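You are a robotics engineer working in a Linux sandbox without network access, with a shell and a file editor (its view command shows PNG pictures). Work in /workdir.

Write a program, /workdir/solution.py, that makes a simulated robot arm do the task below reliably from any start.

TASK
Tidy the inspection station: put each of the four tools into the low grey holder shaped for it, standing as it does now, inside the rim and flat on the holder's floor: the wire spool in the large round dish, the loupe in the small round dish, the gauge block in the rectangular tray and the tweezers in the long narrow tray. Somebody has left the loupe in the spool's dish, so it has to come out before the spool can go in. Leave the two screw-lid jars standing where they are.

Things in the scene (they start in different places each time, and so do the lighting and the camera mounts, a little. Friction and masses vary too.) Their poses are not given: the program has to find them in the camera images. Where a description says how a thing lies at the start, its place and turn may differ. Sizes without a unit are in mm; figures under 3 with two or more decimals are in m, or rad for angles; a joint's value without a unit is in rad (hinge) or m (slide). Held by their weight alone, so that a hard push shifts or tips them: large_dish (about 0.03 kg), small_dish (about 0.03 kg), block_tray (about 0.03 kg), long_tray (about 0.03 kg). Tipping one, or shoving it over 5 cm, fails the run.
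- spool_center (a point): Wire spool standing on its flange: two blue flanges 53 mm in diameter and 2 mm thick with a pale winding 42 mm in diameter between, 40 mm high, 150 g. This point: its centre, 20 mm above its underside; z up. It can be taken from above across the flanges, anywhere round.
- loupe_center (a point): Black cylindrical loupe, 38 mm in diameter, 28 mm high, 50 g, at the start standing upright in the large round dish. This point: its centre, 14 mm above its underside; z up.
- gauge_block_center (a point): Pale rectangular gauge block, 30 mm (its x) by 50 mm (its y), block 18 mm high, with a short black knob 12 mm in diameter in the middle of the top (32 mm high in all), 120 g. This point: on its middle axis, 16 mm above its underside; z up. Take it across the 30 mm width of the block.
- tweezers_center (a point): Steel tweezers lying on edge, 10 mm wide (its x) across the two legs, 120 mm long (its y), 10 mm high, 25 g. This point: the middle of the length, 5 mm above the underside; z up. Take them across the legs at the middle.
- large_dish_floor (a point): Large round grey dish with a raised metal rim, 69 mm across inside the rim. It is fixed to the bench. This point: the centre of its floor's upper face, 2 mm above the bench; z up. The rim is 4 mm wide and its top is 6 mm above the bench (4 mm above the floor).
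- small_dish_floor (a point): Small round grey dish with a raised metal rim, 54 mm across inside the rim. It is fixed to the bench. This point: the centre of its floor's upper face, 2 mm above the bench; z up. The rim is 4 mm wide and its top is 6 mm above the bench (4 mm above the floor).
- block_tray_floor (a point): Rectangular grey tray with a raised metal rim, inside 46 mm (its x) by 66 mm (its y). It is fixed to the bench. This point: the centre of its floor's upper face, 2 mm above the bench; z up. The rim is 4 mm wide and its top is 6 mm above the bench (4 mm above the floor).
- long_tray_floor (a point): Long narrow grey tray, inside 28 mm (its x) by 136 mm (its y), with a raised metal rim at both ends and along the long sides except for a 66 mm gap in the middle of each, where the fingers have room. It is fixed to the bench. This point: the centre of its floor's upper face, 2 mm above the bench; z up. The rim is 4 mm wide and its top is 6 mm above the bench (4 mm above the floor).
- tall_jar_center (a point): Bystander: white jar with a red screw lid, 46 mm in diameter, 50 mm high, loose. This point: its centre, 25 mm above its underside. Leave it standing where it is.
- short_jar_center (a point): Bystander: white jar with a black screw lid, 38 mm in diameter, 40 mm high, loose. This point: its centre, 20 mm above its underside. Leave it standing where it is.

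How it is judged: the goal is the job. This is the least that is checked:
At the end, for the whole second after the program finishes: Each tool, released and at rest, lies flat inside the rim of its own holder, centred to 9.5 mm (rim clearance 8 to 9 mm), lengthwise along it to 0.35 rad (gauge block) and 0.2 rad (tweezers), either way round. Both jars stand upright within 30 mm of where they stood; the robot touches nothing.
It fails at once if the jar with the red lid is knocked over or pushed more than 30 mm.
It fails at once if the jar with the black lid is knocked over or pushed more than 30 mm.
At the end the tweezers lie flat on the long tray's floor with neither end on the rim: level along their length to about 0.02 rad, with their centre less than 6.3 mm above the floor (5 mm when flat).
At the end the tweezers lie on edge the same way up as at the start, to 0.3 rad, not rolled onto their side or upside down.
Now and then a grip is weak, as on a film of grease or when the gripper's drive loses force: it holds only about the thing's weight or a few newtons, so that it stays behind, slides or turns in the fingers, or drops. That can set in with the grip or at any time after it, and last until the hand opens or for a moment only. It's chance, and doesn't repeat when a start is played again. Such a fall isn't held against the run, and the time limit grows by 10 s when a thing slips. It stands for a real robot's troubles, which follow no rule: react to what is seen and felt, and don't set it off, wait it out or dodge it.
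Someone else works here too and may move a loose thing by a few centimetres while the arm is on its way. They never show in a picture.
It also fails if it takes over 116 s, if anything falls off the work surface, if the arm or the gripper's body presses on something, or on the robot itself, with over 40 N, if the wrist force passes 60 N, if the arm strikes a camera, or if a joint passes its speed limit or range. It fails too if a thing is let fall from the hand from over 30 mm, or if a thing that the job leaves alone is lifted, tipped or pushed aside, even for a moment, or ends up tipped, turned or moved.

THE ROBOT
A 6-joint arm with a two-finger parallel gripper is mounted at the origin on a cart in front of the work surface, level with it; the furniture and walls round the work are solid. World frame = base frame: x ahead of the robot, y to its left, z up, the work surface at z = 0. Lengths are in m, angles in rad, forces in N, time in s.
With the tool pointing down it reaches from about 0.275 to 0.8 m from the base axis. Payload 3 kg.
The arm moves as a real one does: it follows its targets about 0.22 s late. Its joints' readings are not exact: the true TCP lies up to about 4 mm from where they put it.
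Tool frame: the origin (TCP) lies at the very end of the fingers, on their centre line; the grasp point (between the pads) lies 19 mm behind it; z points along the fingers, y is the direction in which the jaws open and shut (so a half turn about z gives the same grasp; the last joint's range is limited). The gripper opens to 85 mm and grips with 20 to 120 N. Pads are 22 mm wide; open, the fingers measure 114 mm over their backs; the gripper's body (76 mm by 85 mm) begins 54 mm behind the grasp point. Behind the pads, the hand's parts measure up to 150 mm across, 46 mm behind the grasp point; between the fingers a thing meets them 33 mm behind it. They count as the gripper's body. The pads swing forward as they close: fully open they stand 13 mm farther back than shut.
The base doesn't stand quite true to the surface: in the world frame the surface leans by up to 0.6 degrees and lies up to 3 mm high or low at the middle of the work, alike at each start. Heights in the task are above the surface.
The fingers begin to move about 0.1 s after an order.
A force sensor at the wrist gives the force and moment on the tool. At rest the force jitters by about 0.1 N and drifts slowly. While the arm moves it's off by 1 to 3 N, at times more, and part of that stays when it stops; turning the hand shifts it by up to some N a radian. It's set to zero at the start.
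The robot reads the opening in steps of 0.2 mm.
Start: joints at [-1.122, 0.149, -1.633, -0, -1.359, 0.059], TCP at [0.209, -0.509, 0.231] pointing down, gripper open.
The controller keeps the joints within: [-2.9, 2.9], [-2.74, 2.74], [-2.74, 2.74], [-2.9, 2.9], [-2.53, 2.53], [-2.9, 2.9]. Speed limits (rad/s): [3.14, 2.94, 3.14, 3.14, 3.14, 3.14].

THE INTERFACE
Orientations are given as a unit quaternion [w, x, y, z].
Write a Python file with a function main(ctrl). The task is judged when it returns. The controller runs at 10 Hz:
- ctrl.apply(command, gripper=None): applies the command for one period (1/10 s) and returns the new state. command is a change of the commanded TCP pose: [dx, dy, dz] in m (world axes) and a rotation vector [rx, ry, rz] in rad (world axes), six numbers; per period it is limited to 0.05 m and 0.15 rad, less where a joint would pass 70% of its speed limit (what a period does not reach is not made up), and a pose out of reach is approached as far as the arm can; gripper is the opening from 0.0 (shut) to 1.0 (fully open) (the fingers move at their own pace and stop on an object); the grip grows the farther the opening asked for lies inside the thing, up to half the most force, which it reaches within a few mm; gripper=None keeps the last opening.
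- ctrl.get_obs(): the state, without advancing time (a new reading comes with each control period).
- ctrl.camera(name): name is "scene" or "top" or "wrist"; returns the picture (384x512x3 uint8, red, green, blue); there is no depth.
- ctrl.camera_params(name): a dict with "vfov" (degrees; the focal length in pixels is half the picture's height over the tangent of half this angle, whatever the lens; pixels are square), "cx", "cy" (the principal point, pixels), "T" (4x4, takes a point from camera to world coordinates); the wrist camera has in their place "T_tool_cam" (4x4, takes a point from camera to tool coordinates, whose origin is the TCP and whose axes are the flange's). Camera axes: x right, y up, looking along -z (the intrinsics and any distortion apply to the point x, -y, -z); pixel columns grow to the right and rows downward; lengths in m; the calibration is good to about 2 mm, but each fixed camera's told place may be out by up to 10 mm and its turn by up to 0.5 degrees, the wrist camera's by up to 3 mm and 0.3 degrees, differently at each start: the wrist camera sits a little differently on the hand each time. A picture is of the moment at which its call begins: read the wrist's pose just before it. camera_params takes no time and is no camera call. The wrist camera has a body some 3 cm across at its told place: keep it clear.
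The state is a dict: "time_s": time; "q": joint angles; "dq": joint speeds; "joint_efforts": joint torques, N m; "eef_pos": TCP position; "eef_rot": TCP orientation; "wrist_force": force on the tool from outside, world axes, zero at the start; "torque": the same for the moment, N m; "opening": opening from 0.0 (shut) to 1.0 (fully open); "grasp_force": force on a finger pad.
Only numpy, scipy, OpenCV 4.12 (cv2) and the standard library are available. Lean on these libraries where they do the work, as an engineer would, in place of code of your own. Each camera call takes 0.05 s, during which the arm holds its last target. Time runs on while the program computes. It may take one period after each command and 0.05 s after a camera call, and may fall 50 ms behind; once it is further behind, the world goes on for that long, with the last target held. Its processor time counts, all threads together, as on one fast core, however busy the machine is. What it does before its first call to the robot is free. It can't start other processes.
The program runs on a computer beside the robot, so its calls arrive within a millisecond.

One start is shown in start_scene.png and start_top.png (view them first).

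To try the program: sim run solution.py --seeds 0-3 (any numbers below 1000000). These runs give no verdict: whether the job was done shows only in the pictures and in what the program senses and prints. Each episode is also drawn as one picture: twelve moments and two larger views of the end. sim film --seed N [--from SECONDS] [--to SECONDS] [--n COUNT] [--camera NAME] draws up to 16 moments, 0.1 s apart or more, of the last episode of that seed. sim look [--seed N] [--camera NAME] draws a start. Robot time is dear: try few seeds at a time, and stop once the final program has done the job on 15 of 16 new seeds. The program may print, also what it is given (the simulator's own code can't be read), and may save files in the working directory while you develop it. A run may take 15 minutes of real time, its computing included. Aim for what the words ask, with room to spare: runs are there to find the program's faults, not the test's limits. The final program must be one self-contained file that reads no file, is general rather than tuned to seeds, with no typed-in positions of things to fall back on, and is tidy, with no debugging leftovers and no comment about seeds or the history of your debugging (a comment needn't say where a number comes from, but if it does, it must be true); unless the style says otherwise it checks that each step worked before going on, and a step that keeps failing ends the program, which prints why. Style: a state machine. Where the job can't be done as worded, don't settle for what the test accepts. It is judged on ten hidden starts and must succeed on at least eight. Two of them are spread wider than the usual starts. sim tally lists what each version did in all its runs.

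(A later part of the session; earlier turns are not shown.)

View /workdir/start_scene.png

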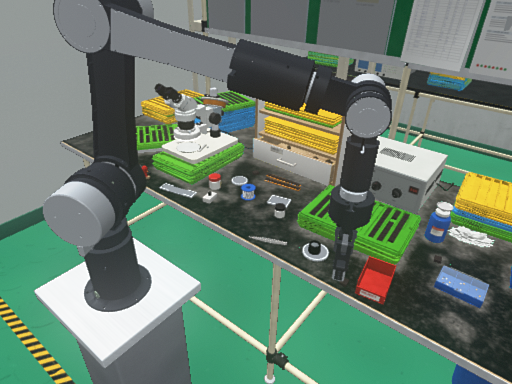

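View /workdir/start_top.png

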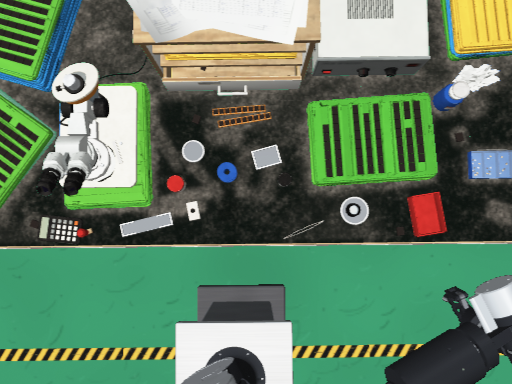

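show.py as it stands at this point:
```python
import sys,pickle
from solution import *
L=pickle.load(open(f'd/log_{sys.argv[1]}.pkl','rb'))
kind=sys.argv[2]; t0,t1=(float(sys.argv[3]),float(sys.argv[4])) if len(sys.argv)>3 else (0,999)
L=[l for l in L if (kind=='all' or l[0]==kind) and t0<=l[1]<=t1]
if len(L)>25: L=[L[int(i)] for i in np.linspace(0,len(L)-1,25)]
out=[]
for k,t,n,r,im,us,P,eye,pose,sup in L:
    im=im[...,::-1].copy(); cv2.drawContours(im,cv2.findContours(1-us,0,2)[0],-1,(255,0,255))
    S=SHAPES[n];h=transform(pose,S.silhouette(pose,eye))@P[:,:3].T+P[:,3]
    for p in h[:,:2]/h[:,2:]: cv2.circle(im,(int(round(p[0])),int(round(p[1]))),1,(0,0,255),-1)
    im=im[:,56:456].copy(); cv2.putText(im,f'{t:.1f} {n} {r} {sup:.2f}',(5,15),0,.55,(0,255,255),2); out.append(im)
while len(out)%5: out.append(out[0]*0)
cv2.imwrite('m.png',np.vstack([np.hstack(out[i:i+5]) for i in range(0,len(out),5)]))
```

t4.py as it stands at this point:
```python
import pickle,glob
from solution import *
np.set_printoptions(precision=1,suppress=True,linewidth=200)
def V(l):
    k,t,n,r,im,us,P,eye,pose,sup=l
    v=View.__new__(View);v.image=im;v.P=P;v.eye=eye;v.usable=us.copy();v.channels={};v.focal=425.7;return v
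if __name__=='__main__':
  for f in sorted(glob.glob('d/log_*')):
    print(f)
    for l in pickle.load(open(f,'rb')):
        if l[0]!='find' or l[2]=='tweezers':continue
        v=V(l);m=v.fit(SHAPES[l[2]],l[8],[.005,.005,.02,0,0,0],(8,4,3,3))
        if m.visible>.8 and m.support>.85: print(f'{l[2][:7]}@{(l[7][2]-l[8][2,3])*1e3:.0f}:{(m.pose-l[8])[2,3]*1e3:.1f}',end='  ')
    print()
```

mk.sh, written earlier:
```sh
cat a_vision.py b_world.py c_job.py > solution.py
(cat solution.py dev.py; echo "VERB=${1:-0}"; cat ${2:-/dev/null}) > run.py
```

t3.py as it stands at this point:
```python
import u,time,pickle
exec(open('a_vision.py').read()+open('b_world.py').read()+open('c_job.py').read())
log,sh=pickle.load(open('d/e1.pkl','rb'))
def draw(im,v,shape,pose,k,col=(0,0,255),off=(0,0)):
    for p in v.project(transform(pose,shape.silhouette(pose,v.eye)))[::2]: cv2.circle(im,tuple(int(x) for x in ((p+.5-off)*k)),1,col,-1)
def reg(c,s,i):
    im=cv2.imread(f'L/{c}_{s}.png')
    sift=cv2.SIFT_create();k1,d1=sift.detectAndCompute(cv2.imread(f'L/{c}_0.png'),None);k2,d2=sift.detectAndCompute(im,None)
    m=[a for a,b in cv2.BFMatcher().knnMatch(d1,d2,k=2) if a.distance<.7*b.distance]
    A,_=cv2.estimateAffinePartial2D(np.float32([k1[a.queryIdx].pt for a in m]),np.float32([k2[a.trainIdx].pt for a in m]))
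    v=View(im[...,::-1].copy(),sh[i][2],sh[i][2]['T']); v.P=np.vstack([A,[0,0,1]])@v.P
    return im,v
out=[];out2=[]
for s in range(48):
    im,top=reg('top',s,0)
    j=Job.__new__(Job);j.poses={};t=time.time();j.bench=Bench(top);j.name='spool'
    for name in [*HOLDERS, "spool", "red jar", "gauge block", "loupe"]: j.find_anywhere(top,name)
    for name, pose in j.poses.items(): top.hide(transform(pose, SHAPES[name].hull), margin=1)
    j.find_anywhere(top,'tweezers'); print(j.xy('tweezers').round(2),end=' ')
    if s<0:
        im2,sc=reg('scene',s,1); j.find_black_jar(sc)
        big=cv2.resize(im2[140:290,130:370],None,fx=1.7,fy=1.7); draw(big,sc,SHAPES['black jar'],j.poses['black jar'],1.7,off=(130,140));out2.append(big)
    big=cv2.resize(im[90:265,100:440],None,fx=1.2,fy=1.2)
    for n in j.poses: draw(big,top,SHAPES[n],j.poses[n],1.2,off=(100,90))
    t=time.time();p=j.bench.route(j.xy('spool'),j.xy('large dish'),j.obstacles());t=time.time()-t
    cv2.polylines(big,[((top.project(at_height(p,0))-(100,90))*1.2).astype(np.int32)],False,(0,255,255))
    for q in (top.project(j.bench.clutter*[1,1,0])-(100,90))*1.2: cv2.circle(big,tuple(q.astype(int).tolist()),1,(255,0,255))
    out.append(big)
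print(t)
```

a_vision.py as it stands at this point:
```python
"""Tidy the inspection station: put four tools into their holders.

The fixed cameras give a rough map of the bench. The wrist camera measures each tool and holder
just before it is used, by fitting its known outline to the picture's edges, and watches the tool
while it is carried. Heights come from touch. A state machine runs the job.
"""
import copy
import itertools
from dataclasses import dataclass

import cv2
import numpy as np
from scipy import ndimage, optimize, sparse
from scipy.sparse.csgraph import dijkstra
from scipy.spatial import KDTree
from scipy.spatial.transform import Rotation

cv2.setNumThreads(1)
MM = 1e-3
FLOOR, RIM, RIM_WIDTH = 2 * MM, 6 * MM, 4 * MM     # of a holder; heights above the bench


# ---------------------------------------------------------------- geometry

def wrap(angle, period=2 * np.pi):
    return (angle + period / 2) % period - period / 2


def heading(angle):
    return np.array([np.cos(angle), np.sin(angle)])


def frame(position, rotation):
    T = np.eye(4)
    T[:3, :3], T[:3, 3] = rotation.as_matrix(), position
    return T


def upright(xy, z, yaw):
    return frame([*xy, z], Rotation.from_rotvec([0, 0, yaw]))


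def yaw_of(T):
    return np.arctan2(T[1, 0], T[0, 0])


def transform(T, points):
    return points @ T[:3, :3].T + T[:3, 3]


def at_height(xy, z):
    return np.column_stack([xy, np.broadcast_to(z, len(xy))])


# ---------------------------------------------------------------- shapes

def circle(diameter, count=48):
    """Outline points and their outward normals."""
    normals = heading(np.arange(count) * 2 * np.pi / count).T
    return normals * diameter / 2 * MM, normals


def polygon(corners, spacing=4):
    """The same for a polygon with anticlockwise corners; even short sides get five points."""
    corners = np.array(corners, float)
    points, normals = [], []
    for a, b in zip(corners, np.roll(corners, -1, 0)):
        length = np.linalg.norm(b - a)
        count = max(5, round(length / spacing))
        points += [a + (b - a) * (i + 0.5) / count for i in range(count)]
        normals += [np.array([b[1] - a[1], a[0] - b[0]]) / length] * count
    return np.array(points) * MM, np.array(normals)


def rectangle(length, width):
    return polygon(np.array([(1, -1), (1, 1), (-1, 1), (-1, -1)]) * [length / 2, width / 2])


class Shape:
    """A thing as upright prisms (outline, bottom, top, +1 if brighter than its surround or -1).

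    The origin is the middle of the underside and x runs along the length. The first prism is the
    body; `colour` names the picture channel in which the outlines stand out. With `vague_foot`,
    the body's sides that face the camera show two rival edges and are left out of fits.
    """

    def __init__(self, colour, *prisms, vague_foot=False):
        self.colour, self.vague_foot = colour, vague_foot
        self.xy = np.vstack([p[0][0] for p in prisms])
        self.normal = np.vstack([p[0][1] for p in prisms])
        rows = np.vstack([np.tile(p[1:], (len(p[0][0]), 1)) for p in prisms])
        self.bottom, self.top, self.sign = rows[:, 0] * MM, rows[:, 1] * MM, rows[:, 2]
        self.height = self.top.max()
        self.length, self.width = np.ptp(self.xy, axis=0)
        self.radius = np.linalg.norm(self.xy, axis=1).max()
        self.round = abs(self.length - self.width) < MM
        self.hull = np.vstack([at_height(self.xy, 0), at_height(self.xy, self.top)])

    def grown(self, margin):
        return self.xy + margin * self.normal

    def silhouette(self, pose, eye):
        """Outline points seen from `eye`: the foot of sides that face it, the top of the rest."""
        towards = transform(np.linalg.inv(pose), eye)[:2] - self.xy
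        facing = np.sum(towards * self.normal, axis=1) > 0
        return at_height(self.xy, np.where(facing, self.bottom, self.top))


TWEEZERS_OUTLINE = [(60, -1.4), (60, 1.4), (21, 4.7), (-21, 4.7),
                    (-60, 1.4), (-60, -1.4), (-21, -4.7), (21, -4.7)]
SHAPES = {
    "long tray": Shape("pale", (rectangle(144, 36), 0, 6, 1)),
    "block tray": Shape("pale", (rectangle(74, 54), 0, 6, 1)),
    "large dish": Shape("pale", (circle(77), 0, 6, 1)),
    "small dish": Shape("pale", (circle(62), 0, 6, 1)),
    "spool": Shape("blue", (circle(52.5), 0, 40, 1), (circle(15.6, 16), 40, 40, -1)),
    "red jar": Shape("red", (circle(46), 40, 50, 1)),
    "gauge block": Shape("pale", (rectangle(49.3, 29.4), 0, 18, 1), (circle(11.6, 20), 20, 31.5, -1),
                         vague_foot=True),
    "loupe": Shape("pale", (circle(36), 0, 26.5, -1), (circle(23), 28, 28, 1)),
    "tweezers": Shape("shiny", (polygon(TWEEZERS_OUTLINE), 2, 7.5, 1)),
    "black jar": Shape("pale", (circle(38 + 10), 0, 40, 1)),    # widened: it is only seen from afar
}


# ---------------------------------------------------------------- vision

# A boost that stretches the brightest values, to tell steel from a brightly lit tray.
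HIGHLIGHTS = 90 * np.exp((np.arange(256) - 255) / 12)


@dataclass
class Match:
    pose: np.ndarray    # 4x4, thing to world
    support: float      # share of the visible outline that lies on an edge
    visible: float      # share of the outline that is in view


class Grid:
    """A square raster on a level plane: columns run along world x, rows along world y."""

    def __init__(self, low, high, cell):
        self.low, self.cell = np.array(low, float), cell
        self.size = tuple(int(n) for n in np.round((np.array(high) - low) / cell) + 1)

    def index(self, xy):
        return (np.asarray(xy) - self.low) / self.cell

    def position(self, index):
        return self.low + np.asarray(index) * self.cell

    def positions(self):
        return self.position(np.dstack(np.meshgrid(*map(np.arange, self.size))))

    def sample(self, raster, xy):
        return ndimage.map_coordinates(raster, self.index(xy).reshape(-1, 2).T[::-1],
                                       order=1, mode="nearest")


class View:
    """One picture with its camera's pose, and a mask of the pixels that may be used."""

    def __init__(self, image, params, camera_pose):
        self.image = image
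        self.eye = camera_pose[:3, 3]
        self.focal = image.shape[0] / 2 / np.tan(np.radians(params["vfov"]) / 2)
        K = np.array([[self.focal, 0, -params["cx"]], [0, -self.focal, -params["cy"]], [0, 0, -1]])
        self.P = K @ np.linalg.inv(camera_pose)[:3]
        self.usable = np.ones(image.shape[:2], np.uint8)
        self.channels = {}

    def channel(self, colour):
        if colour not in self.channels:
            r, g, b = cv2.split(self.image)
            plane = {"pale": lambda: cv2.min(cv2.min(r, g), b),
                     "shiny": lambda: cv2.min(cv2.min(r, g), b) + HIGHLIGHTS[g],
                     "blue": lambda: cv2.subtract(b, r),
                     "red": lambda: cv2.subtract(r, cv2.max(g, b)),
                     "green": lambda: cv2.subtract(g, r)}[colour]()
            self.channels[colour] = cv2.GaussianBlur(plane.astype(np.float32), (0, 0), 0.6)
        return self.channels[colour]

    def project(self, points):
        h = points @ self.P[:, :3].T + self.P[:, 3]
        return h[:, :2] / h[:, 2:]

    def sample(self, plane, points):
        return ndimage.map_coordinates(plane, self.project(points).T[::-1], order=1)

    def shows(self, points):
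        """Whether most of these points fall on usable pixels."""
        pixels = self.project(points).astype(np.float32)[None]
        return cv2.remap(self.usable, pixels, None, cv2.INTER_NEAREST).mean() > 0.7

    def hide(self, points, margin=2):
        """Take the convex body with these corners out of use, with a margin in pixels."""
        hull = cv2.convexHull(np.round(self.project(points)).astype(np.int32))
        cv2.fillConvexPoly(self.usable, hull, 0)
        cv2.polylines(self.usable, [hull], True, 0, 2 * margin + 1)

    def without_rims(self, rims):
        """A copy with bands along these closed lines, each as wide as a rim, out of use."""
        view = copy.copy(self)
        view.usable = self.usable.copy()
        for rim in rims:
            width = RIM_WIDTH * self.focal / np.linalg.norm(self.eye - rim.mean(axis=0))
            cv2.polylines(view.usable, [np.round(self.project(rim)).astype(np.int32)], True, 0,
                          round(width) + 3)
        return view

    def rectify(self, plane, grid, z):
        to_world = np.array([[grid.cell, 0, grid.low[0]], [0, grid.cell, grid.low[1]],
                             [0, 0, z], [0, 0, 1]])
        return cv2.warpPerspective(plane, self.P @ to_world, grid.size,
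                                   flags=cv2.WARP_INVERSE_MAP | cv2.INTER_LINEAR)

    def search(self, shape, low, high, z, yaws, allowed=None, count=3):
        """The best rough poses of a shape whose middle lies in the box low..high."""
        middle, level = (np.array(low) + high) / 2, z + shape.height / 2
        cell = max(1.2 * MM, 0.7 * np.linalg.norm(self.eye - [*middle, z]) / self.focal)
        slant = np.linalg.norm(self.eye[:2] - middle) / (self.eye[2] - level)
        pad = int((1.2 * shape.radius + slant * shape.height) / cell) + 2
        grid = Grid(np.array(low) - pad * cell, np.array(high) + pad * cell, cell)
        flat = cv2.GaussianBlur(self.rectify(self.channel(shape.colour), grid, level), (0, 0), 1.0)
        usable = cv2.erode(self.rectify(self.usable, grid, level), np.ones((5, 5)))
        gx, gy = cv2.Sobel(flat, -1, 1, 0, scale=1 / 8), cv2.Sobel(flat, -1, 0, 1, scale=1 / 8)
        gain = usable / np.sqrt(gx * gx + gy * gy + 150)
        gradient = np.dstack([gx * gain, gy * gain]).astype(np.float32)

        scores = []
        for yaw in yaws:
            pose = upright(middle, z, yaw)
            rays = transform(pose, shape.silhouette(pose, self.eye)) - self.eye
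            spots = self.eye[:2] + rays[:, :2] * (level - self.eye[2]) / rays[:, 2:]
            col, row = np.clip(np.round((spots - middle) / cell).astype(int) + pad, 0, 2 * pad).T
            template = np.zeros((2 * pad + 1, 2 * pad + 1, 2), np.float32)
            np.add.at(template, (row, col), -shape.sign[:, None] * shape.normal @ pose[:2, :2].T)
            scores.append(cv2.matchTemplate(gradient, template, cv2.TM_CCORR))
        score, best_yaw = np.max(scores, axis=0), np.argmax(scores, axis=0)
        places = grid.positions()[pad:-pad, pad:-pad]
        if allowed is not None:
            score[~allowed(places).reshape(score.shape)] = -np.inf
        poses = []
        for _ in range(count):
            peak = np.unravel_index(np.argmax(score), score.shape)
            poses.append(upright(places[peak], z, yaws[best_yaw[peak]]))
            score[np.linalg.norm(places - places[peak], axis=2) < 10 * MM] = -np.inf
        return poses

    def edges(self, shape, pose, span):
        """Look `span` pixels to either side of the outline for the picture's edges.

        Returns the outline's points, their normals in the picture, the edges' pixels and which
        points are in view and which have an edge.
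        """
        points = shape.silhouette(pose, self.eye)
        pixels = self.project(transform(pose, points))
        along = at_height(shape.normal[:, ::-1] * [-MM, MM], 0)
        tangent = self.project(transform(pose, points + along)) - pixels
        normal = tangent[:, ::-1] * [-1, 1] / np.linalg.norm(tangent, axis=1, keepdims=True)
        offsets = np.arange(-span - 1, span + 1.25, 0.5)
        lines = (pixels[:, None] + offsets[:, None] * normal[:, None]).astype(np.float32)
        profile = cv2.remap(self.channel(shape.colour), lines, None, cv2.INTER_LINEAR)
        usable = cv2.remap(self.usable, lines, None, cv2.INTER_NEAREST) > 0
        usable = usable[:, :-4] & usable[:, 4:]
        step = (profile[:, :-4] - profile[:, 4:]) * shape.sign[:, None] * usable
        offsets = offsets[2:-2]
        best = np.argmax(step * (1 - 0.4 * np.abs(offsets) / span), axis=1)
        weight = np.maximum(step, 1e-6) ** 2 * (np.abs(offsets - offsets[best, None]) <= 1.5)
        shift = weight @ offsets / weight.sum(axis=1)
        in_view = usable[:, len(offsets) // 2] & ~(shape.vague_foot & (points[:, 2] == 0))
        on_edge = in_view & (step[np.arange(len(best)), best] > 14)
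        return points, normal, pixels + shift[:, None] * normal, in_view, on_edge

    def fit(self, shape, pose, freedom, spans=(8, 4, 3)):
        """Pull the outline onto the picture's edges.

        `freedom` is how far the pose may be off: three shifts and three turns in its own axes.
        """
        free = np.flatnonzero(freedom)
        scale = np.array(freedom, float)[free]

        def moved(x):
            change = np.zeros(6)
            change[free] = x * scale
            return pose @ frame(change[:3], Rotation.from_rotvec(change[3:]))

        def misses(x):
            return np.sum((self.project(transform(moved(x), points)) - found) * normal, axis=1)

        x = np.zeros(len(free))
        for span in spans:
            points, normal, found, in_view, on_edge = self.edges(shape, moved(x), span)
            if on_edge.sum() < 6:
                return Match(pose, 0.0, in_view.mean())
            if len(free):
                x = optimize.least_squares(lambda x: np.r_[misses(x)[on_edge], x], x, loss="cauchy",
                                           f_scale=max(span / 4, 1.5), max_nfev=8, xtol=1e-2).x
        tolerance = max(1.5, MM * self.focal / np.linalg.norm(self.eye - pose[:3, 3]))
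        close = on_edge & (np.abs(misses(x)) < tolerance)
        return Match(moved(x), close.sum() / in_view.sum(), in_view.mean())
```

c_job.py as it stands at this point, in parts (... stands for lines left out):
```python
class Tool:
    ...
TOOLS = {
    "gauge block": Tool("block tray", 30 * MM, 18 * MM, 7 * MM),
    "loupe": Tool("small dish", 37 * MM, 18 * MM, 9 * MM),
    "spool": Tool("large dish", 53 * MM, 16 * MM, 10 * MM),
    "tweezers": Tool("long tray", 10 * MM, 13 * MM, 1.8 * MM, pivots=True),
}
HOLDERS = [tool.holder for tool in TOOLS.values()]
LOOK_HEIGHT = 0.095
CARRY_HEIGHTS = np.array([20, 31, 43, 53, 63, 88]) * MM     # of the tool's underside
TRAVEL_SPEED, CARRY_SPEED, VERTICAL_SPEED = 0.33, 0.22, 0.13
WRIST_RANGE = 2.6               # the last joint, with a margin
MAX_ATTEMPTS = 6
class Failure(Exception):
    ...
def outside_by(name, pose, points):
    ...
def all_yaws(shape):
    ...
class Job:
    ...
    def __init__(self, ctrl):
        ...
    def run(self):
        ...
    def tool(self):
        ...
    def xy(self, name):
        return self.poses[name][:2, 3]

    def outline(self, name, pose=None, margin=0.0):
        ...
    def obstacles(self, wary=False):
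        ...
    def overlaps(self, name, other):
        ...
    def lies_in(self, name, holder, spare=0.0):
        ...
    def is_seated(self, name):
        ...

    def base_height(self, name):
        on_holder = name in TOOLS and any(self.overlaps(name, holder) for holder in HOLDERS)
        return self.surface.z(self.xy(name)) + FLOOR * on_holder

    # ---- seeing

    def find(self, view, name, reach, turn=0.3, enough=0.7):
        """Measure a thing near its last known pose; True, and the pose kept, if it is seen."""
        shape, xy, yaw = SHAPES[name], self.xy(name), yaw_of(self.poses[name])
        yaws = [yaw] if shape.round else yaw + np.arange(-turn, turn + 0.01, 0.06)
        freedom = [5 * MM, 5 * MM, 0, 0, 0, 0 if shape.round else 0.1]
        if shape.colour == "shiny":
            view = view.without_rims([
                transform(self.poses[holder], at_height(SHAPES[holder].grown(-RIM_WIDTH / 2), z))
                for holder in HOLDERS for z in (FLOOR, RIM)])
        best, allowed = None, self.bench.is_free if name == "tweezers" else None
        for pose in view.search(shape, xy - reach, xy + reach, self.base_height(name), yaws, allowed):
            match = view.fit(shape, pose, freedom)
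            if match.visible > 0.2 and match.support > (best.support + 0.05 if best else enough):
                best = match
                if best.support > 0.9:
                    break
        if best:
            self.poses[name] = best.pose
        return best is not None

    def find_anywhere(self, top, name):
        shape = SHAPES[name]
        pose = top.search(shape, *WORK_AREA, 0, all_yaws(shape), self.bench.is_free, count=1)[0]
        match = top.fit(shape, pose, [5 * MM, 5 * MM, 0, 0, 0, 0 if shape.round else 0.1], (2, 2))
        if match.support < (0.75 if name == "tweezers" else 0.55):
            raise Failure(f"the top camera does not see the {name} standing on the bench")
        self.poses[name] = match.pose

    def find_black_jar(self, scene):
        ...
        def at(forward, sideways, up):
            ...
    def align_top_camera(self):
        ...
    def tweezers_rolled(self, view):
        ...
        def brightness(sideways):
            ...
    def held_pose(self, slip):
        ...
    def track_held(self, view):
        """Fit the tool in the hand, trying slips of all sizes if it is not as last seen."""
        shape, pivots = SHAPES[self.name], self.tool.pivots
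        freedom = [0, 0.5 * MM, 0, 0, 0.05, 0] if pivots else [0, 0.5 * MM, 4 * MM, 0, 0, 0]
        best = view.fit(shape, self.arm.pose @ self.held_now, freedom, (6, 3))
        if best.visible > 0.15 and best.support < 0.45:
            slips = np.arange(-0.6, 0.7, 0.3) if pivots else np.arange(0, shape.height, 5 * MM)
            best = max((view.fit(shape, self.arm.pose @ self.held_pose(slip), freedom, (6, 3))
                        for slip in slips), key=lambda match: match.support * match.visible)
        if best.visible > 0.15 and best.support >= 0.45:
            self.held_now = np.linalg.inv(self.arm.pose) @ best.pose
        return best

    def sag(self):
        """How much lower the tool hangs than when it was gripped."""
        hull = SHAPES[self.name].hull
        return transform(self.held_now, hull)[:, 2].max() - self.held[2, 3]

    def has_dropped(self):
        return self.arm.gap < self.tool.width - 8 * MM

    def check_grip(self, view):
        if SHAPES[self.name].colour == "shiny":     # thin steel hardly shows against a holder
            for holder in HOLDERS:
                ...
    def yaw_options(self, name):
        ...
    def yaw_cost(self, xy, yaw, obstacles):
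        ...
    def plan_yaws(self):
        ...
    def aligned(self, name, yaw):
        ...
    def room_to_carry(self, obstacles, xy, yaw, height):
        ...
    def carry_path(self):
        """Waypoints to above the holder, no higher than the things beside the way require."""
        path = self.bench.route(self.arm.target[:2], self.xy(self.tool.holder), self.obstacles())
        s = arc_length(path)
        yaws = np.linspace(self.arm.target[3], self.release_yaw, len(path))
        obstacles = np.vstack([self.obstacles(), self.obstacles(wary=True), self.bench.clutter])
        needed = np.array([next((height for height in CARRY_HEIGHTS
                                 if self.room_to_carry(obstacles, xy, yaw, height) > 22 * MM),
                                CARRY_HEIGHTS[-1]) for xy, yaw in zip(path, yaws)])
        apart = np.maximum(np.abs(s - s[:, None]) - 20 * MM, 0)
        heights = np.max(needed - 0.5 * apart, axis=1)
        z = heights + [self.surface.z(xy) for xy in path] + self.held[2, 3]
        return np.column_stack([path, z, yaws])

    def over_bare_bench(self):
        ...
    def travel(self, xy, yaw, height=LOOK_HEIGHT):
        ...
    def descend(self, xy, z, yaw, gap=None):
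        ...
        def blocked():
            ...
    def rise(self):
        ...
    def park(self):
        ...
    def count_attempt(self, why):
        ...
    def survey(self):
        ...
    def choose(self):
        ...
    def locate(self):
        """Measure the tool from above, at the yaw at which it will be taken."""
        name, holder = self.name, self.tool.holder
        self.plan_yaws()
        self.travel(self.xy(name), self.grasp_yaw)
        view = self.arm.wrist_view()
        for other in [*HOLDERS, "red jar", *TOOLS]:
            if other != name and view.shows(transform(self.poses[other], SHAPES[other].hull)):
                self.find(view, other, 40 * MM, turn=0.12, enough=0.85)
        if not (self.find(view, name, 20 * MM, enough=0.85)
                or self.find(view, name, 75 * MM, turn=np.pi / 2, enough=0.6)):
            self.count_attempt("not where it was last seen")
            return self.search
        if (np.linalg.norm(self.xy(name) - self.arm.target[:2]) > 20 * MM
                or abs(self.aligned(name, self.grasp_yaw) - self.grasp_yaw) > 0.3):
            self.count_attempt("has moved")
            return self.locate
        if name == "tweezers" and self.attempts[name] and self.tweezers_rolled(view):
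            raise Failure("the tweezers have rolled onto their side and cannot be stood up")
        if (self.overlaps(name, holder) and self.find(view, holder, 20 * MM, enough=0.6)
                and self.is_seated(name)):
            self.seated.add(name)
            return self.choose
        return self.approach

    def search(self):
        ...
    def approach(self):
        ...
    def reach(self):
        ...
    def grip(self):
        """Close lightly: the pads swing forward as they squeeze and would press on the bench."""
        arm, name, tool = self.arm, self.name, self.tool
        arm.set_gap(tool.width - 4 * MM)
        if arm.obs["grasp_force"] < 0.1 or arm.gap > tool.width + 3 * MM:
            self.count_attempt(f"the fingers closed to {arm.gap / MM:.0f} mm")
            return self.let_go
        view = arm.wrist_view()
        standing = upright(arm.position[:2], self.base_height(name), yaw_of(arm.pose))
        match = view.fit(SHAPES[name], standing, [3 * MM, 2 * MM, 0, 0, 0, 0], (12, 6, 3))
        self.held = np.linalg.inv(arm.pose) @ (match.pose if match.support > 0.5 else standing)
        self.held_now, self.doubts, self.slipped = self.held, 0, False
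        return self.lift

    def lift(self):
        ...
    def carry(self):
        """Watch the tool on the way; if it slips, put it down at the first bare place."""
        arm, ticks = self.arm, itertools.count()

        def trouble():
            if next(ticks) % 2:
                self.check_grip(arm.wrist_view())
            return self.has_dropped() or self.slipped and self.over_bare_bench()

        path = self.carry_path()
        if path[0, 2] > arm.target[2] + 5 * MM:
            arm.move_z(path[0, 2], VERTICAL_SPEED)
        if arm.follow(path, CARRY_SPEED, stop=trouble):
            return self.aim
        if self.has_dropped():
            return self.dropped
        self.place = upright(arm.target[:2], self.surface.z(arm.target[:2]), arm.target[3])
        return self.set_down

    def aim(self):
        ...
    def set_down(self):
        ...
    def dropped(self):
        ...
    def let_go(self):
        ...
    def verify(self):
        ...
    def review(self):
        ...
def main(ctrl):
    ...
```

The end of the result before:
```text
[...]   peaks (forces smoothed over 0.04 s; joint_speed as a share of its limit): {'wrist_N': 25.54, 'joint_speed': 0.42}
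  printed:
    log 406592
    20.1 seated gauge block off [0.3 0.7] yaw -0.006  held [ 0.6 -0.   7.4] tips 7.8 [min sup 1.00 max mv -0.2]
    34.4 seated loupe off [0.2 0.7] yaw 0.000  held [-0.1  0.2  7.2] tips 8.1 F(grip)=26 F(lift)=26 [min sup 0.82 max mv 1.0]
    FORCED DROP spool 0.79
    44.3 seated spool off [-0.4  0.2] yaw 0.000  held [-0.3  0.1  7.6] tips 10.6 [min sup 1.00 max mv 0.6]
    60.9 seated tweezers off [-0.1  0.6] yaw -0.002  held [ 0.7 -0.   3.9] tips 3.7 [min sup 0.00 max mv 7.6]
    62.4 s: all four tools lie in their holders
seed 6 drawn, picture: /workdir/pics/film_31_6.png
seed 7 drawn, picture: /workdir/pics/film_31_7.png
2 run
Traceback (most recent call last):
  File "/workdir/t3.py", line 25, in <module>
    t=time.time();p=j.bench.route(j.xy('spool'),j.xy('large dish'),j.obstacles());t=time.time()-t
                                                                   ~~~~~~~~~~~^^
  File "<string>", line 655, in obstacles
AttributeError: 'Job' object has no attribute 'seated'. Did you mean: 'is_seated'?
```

```bash
cd /workdir; python3 show.py 390356 find 42 59; cp m.png m2.png; python3 show.py 411450 find 71 80; cp m.png m3.png;  python3 show.py 411450 find 30 38; python3 -c "
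import cv2,numpy as np
cv2.imwrite('m.png',np.vstack([cv2.imread('m.png'),cv2.resize(cv2.imread('m3.png')[:,:800],None,fx=2.5,fy=2.5)]))"
```

View /workdir/m2.png

View /workdir/m.png

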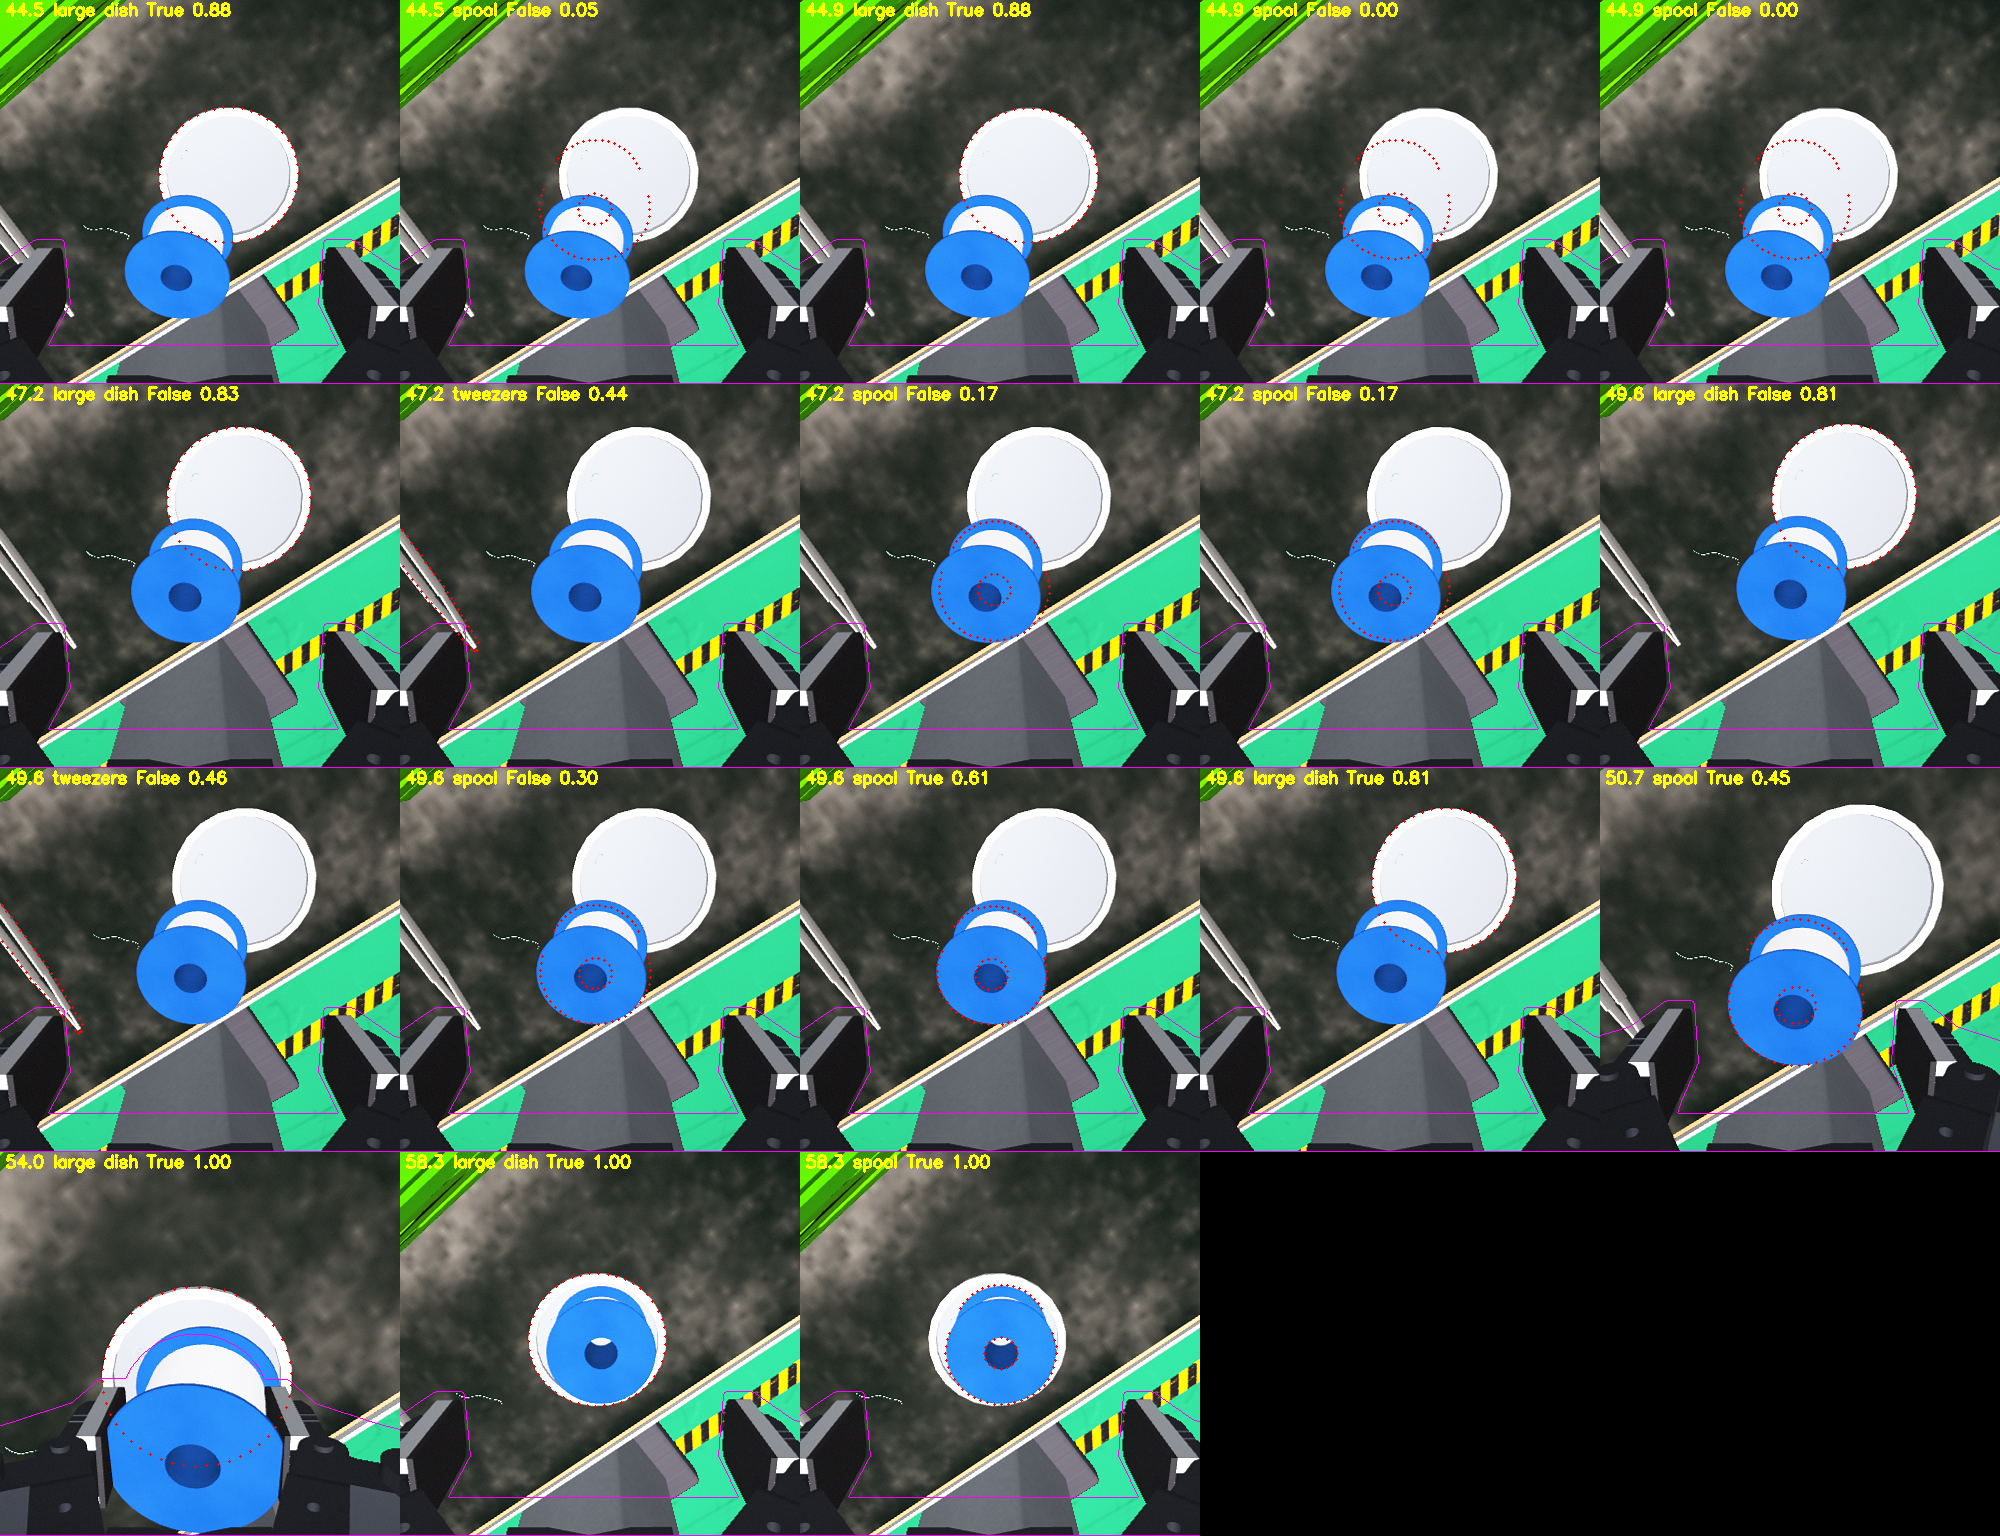

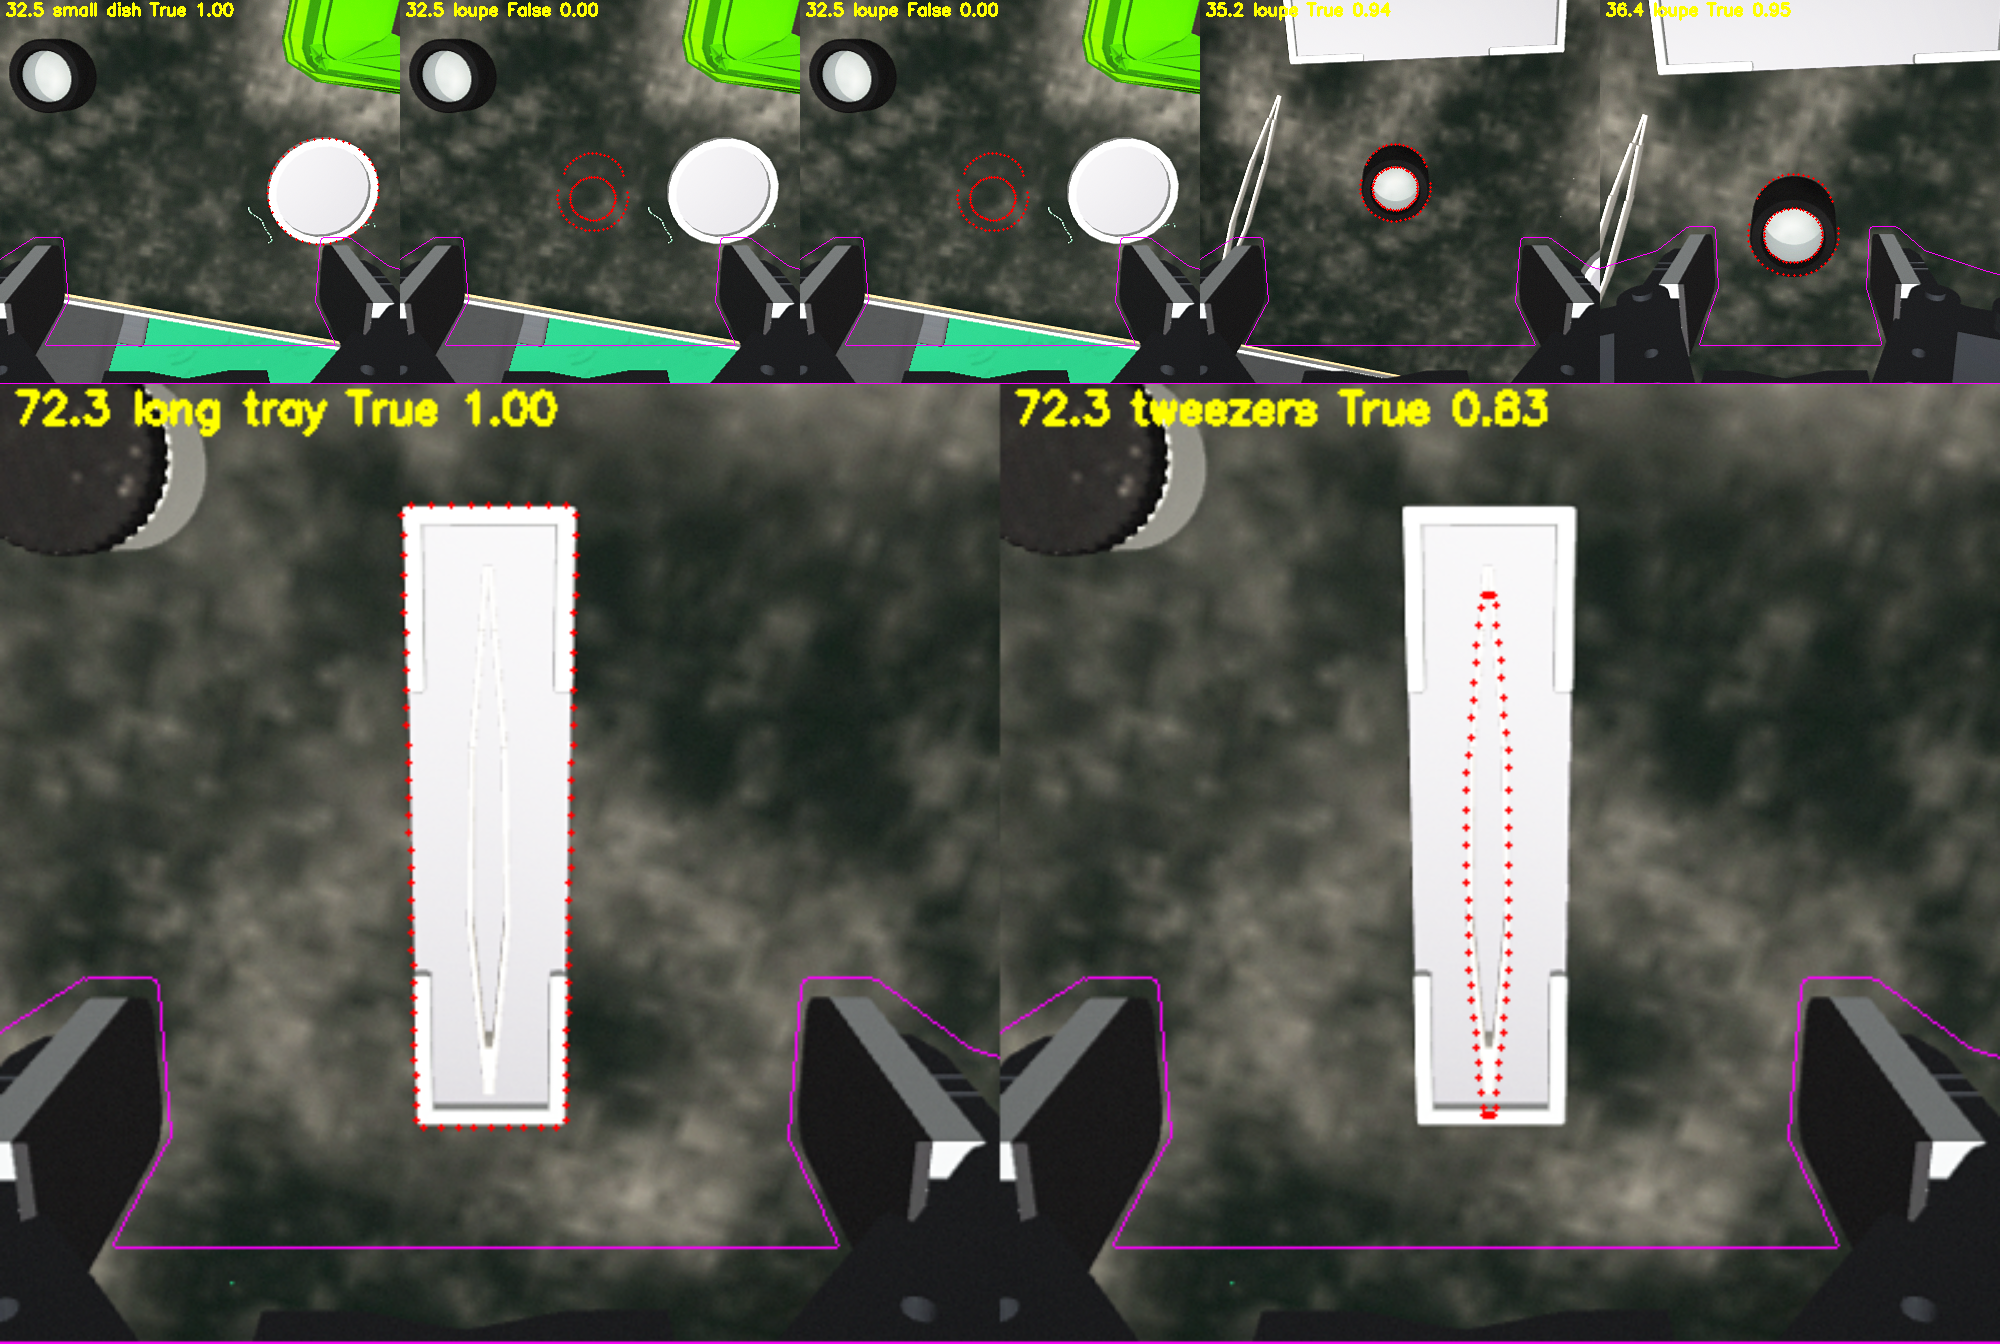

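```bash
cd /workdir; python3 - <<'E'
def sub(s,a,b):
    assert a in s, a
    return s.replace(a,b)
s=open('a_vision.py').read()
s=sub(s,'''is in view

''','''is in view

    @property
    def score(self):
        return self.support * self.visible

''')
open('a_vision.py','w').write(s)
s=open('c_job.py').read()
s=sub(s,'''        return self.poses[name][:2, 3]
''','''        return transform(self.poses[name], np.array([0, 0, SHAPES[name].height / 2]))[:2]
''')
a=s.index("    def find(self"); b=s.index("    def find_anywhere")
s=s[:a]+'''    def on_a_rim(self, name, pose):
        outside = [outside_by(holder, self.poses[holder], self.outline(name, pose))
                   for holder in HOLDERS]
        return any(d.min() < 3 * MM and d.max() > -RIM_WIDTH for d in outside)

    def find(self, view, name, reach, turn=0.3, enough=0.7):
        """Measure a thing near its last known pose; True, and the pose kept, if it is seen."""
        shape, xy, yaw = SHAPES[name], self.xy(name), yaw_of(self.poses[name])
        z, allowed = self.base_height(name), None
        if name == "tweezers":      # rims and the bench's edge are thin bright lines as well
            allowed = self.bench.is_free
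            view = view.without_rims([
                transform(self.poses[holder], at_height(SHAPES[holder].grown(-RIM_WIDTH / 2), level))
                for holder in HOLDERS for level in (FLOOR, RIM)])
        yaws = [yaw] if shape.round else yaw + np.arange(-turn, turn + 0.01, 0.06)
        best, spin = None, 0 if shape.round else 0.1
        for pose in [upright(xy, z, yaw),
                     *view.search(shape, xy - reach, xy + reach, z, yaws, allowed)]:
            match = view.fit(shape, pose, [5 * MM, 5 * MM, 0, 0, 0, spin])
            if name in TOOLS and match.support < 0.85 and self.on_a_rim(name, match.pose):
                roll = 0 if name == "tweezers" else 0.1
                leaning = view.fit(shape, match.pose, [5 * MM, 5 * MM, 2 * MM, roll, 0.1, spin],
                                   (12, 8, 4, 3))
                if leaning.score > match.score + 0.1 and leaning.pose[2, 2] > 0.93:
                    match = leaning
            if (match.visible > 0.2 and match.support > enough
                    and (best is None or match.score > best.score + 0.04)):
                best = match
        if best:
            self.poses[name] = best.pose
        return best is not None

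'''+s[b:]
s=sub(s,"key=lambda match: match.support * match.visible","key=lambda match: match.score")
s=sub(s,'''        standing = upright(arm.position[:2], self.base_height(name), yaw_of(arm.pose))
        match = view.fit(SHAPES[name], standing, [3 * MM, 2 * MM, 0, 0, 0, 0], (12, 6, 3))
        self.held = np.linalg.inv(arm.pose) @ (match.pose if match.support > 0.5 else standing)
''','''        pose = upright(arm.position[:2], self.base_height(name), yaw_of(arm.pose))
        freedom = [3 * MM, 2 * MM, 0, 0, 0, 0]
        if self.poses[name][2, 2] < 0.999 and not tool.pivots:      # it leans on a rim
            pose, freedom = self.poses[name], [4 * MM, 4 * MM, 2 * MM, 0.1, 0.1, 0]
        match = view.fit(SHAPES[name], pose, freedom, (12, 6, 3))
        self.held = np.linalg.inv(arm.pose) @ (match.pose if match.support > 0.5 else pose)
''')
a=s.index("    def sag("); b=s.index("    def has_dropped")
s=s[:a]+'''    def depth(self, held):
        """How far the tool reaches below the TCP."""
        return transform(held, SHAPES[self.name].hull)[:, 2].max()

    def sag(self):
        return self.depth(self.held_now) - self.depth(self.held)

'''+s[b:]
s=sub(s,"self.held[2, 3]","self.depth(self.held)")
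s=sub(s,"75 * MM, turn","100 * MM, turn")
s=sub(s,"upright(arm.target[:2], self.surface.z(arm.target[:2]), arm.target[3])","upright(arm.target[:2], self.surface.z(arm.target[:2]), arm.target[3])")
open('c_job.py','w').write(s)
E
sh mk.sh 0; cat > t8.py <<'E'
from t4 import *
import time
class B:
    def is_free(s,p): return np.ones(np.prod(p.shape[:-1]),bool)
def job(L,t):
    j=Job.__new__(Job);j.surface=Surface();j.surface.mean[0]=-.002;j.bench=B();j.poses={h:upright((5,5),0,0) for h in HOLDERS}
    for l in L:
        if l[0]=='find' and l[1]<=t and l[3]: j.poses[l[2]]=l[8]
    return j
L=pickle.load(open('d/log_390356.pkl','rb'))
for l in L:
    if l[0]=='find' and l[2]=='spool' and 44<l[1]<52:
        j=job(L,l[1]);j.poses['spool']=l[8];t=time.time();r=j.find(V(l),'spool',.1,enough=.6);p=j.poses['spool']
        print(l[1],r,p[:3,3]*1e3,np.degrees(np.arccos(min(1,p[2,2]))),V(l).fit(SHAPES['spool'],p,[0]*6,(3,)).support,time.time()-t)
for f in glob.glob('d/log_*'):
    L=pickle.load(open(f,'rb'));l=L[-1]
    if l[2]!='tweezers' or not l[3]: continue
    j=job(L,999);j.poses['tweezers']=j.poses['long tray'];j.surface.mean[0]=j.poses['long tray'][2,3]
    print(f,j.find(V(l),'tweezers',.012,.12,.6),(j.xy('tweezers')-j.xy('long tray'))*1e3,j.tweezers_rolled(V(l)),[job(L,x[1]).tweezers_rolled(V(x)) for x in L if x[0]=='find' and x[2]=='tweezers' and x[3]])
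E
python3 t8.py; sed -i 's/j.poses={};/j.poses={};j.seated=set();/; s/print(j.xy(.tweezers.).round(2),end=. .)/print(j.xy("tweezers").round(2),end=" ")/' t3.py; python3 t3.py
```

```text
44.475 True [ 405.5 -269.3    0.8] 11.136477121847767 1.0 0.06151294708251953
44.925 True [ 405.5 -269.4    0.9] 11.094500175986077 1.0 0.05194497108459473
44.925 True [ 405.5 -269.4    0.9] 11.094500175986077 1.0 0.05325198173522949
47.225 True [ 405.7 -269.5    1.1] 10.926017348275495 1.0 0.046753883361816406
47.225 True [ 405.7 -269.5    1.1] 10.926017348275495 1.0 0.04673886299133301
49.5833 True [ 405.7 -269.5    1.1] 11.010487384322431 1.0 0.04413795471191406
49.5833 True [ 405.7 -269.5    1.1] 11.011158043753392 1.0 0.047163963317871094
50.6917 True [ 405.8 -269.6    1. ] 11.098027830512917 1.0 0.05529332160949707
d/log_409578.pkl True [0.1 0.4] False [np.False_, np.False_, np.False_]
d/log_411450.pkl True [0.1 0.9] False [np.False_, np.False_, np.False_]
d/log_390356.pkl True [0. 0.] False [np.False_, np.False_, np.False_]
d/log_396667.pkl True [-0.2 -0.5] False [np.False_, np.False_, np.False_, np.False_, np.False_]
d/log_406592.pkl True [-0.1  0.7] False [np.False_, np.False_, np.False_]
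d/log_384236.pkl True [-0.7 -1. ] False [np.False_, np.False_, np.False_]
[0.55 0.02] [ 0.59 -0.05] [ 0.46 -0.25] [ 0.47 -0.03] [ 0.44 -0.26] [ 0.45 -0.05] [ 0.47 -0.19] [ 0.46 -0.07] [ 0.5  -0.16] [ 0.45 -0.15] [0.46 0.11] [0.49 0.  ] [ 0.43 -0.18] [ 0.45 -0.29] [0.45 0.09] [0.48 0.17] [ 0.45 -0.13] [ 0.48 -0.14] [ 0.4 -0.2] [ 0.47 -0.05] [ 0.42 -0.26] [ 0.42 -0.08] [ 0.57 -0.14] [0.49 0.02] [ 0.41 -0.18] [0.47 0.07] [ 0.52 -0.14] [ 0.52 -0.12] [0.45 0.12] [ 0.58 -0.07] [0.56 0.09] [0.45 0.13] [ 0.5  -0.06] [ 0.4  -0.22] [0.52 0.07] [ 0.46 -0.13] [0.54 0.05] [ 0.39 -0.22] [ 0.46 -0.05] [0.48 0.11] [0.45 0.06] [0.5  0.05] [0.53 0.02] [0.49 0.1 ] [0.48 0.11] [0.51 0.06] [0.44 0.1 ] [ 0.48 -0.05] 0.006799459457397461
```

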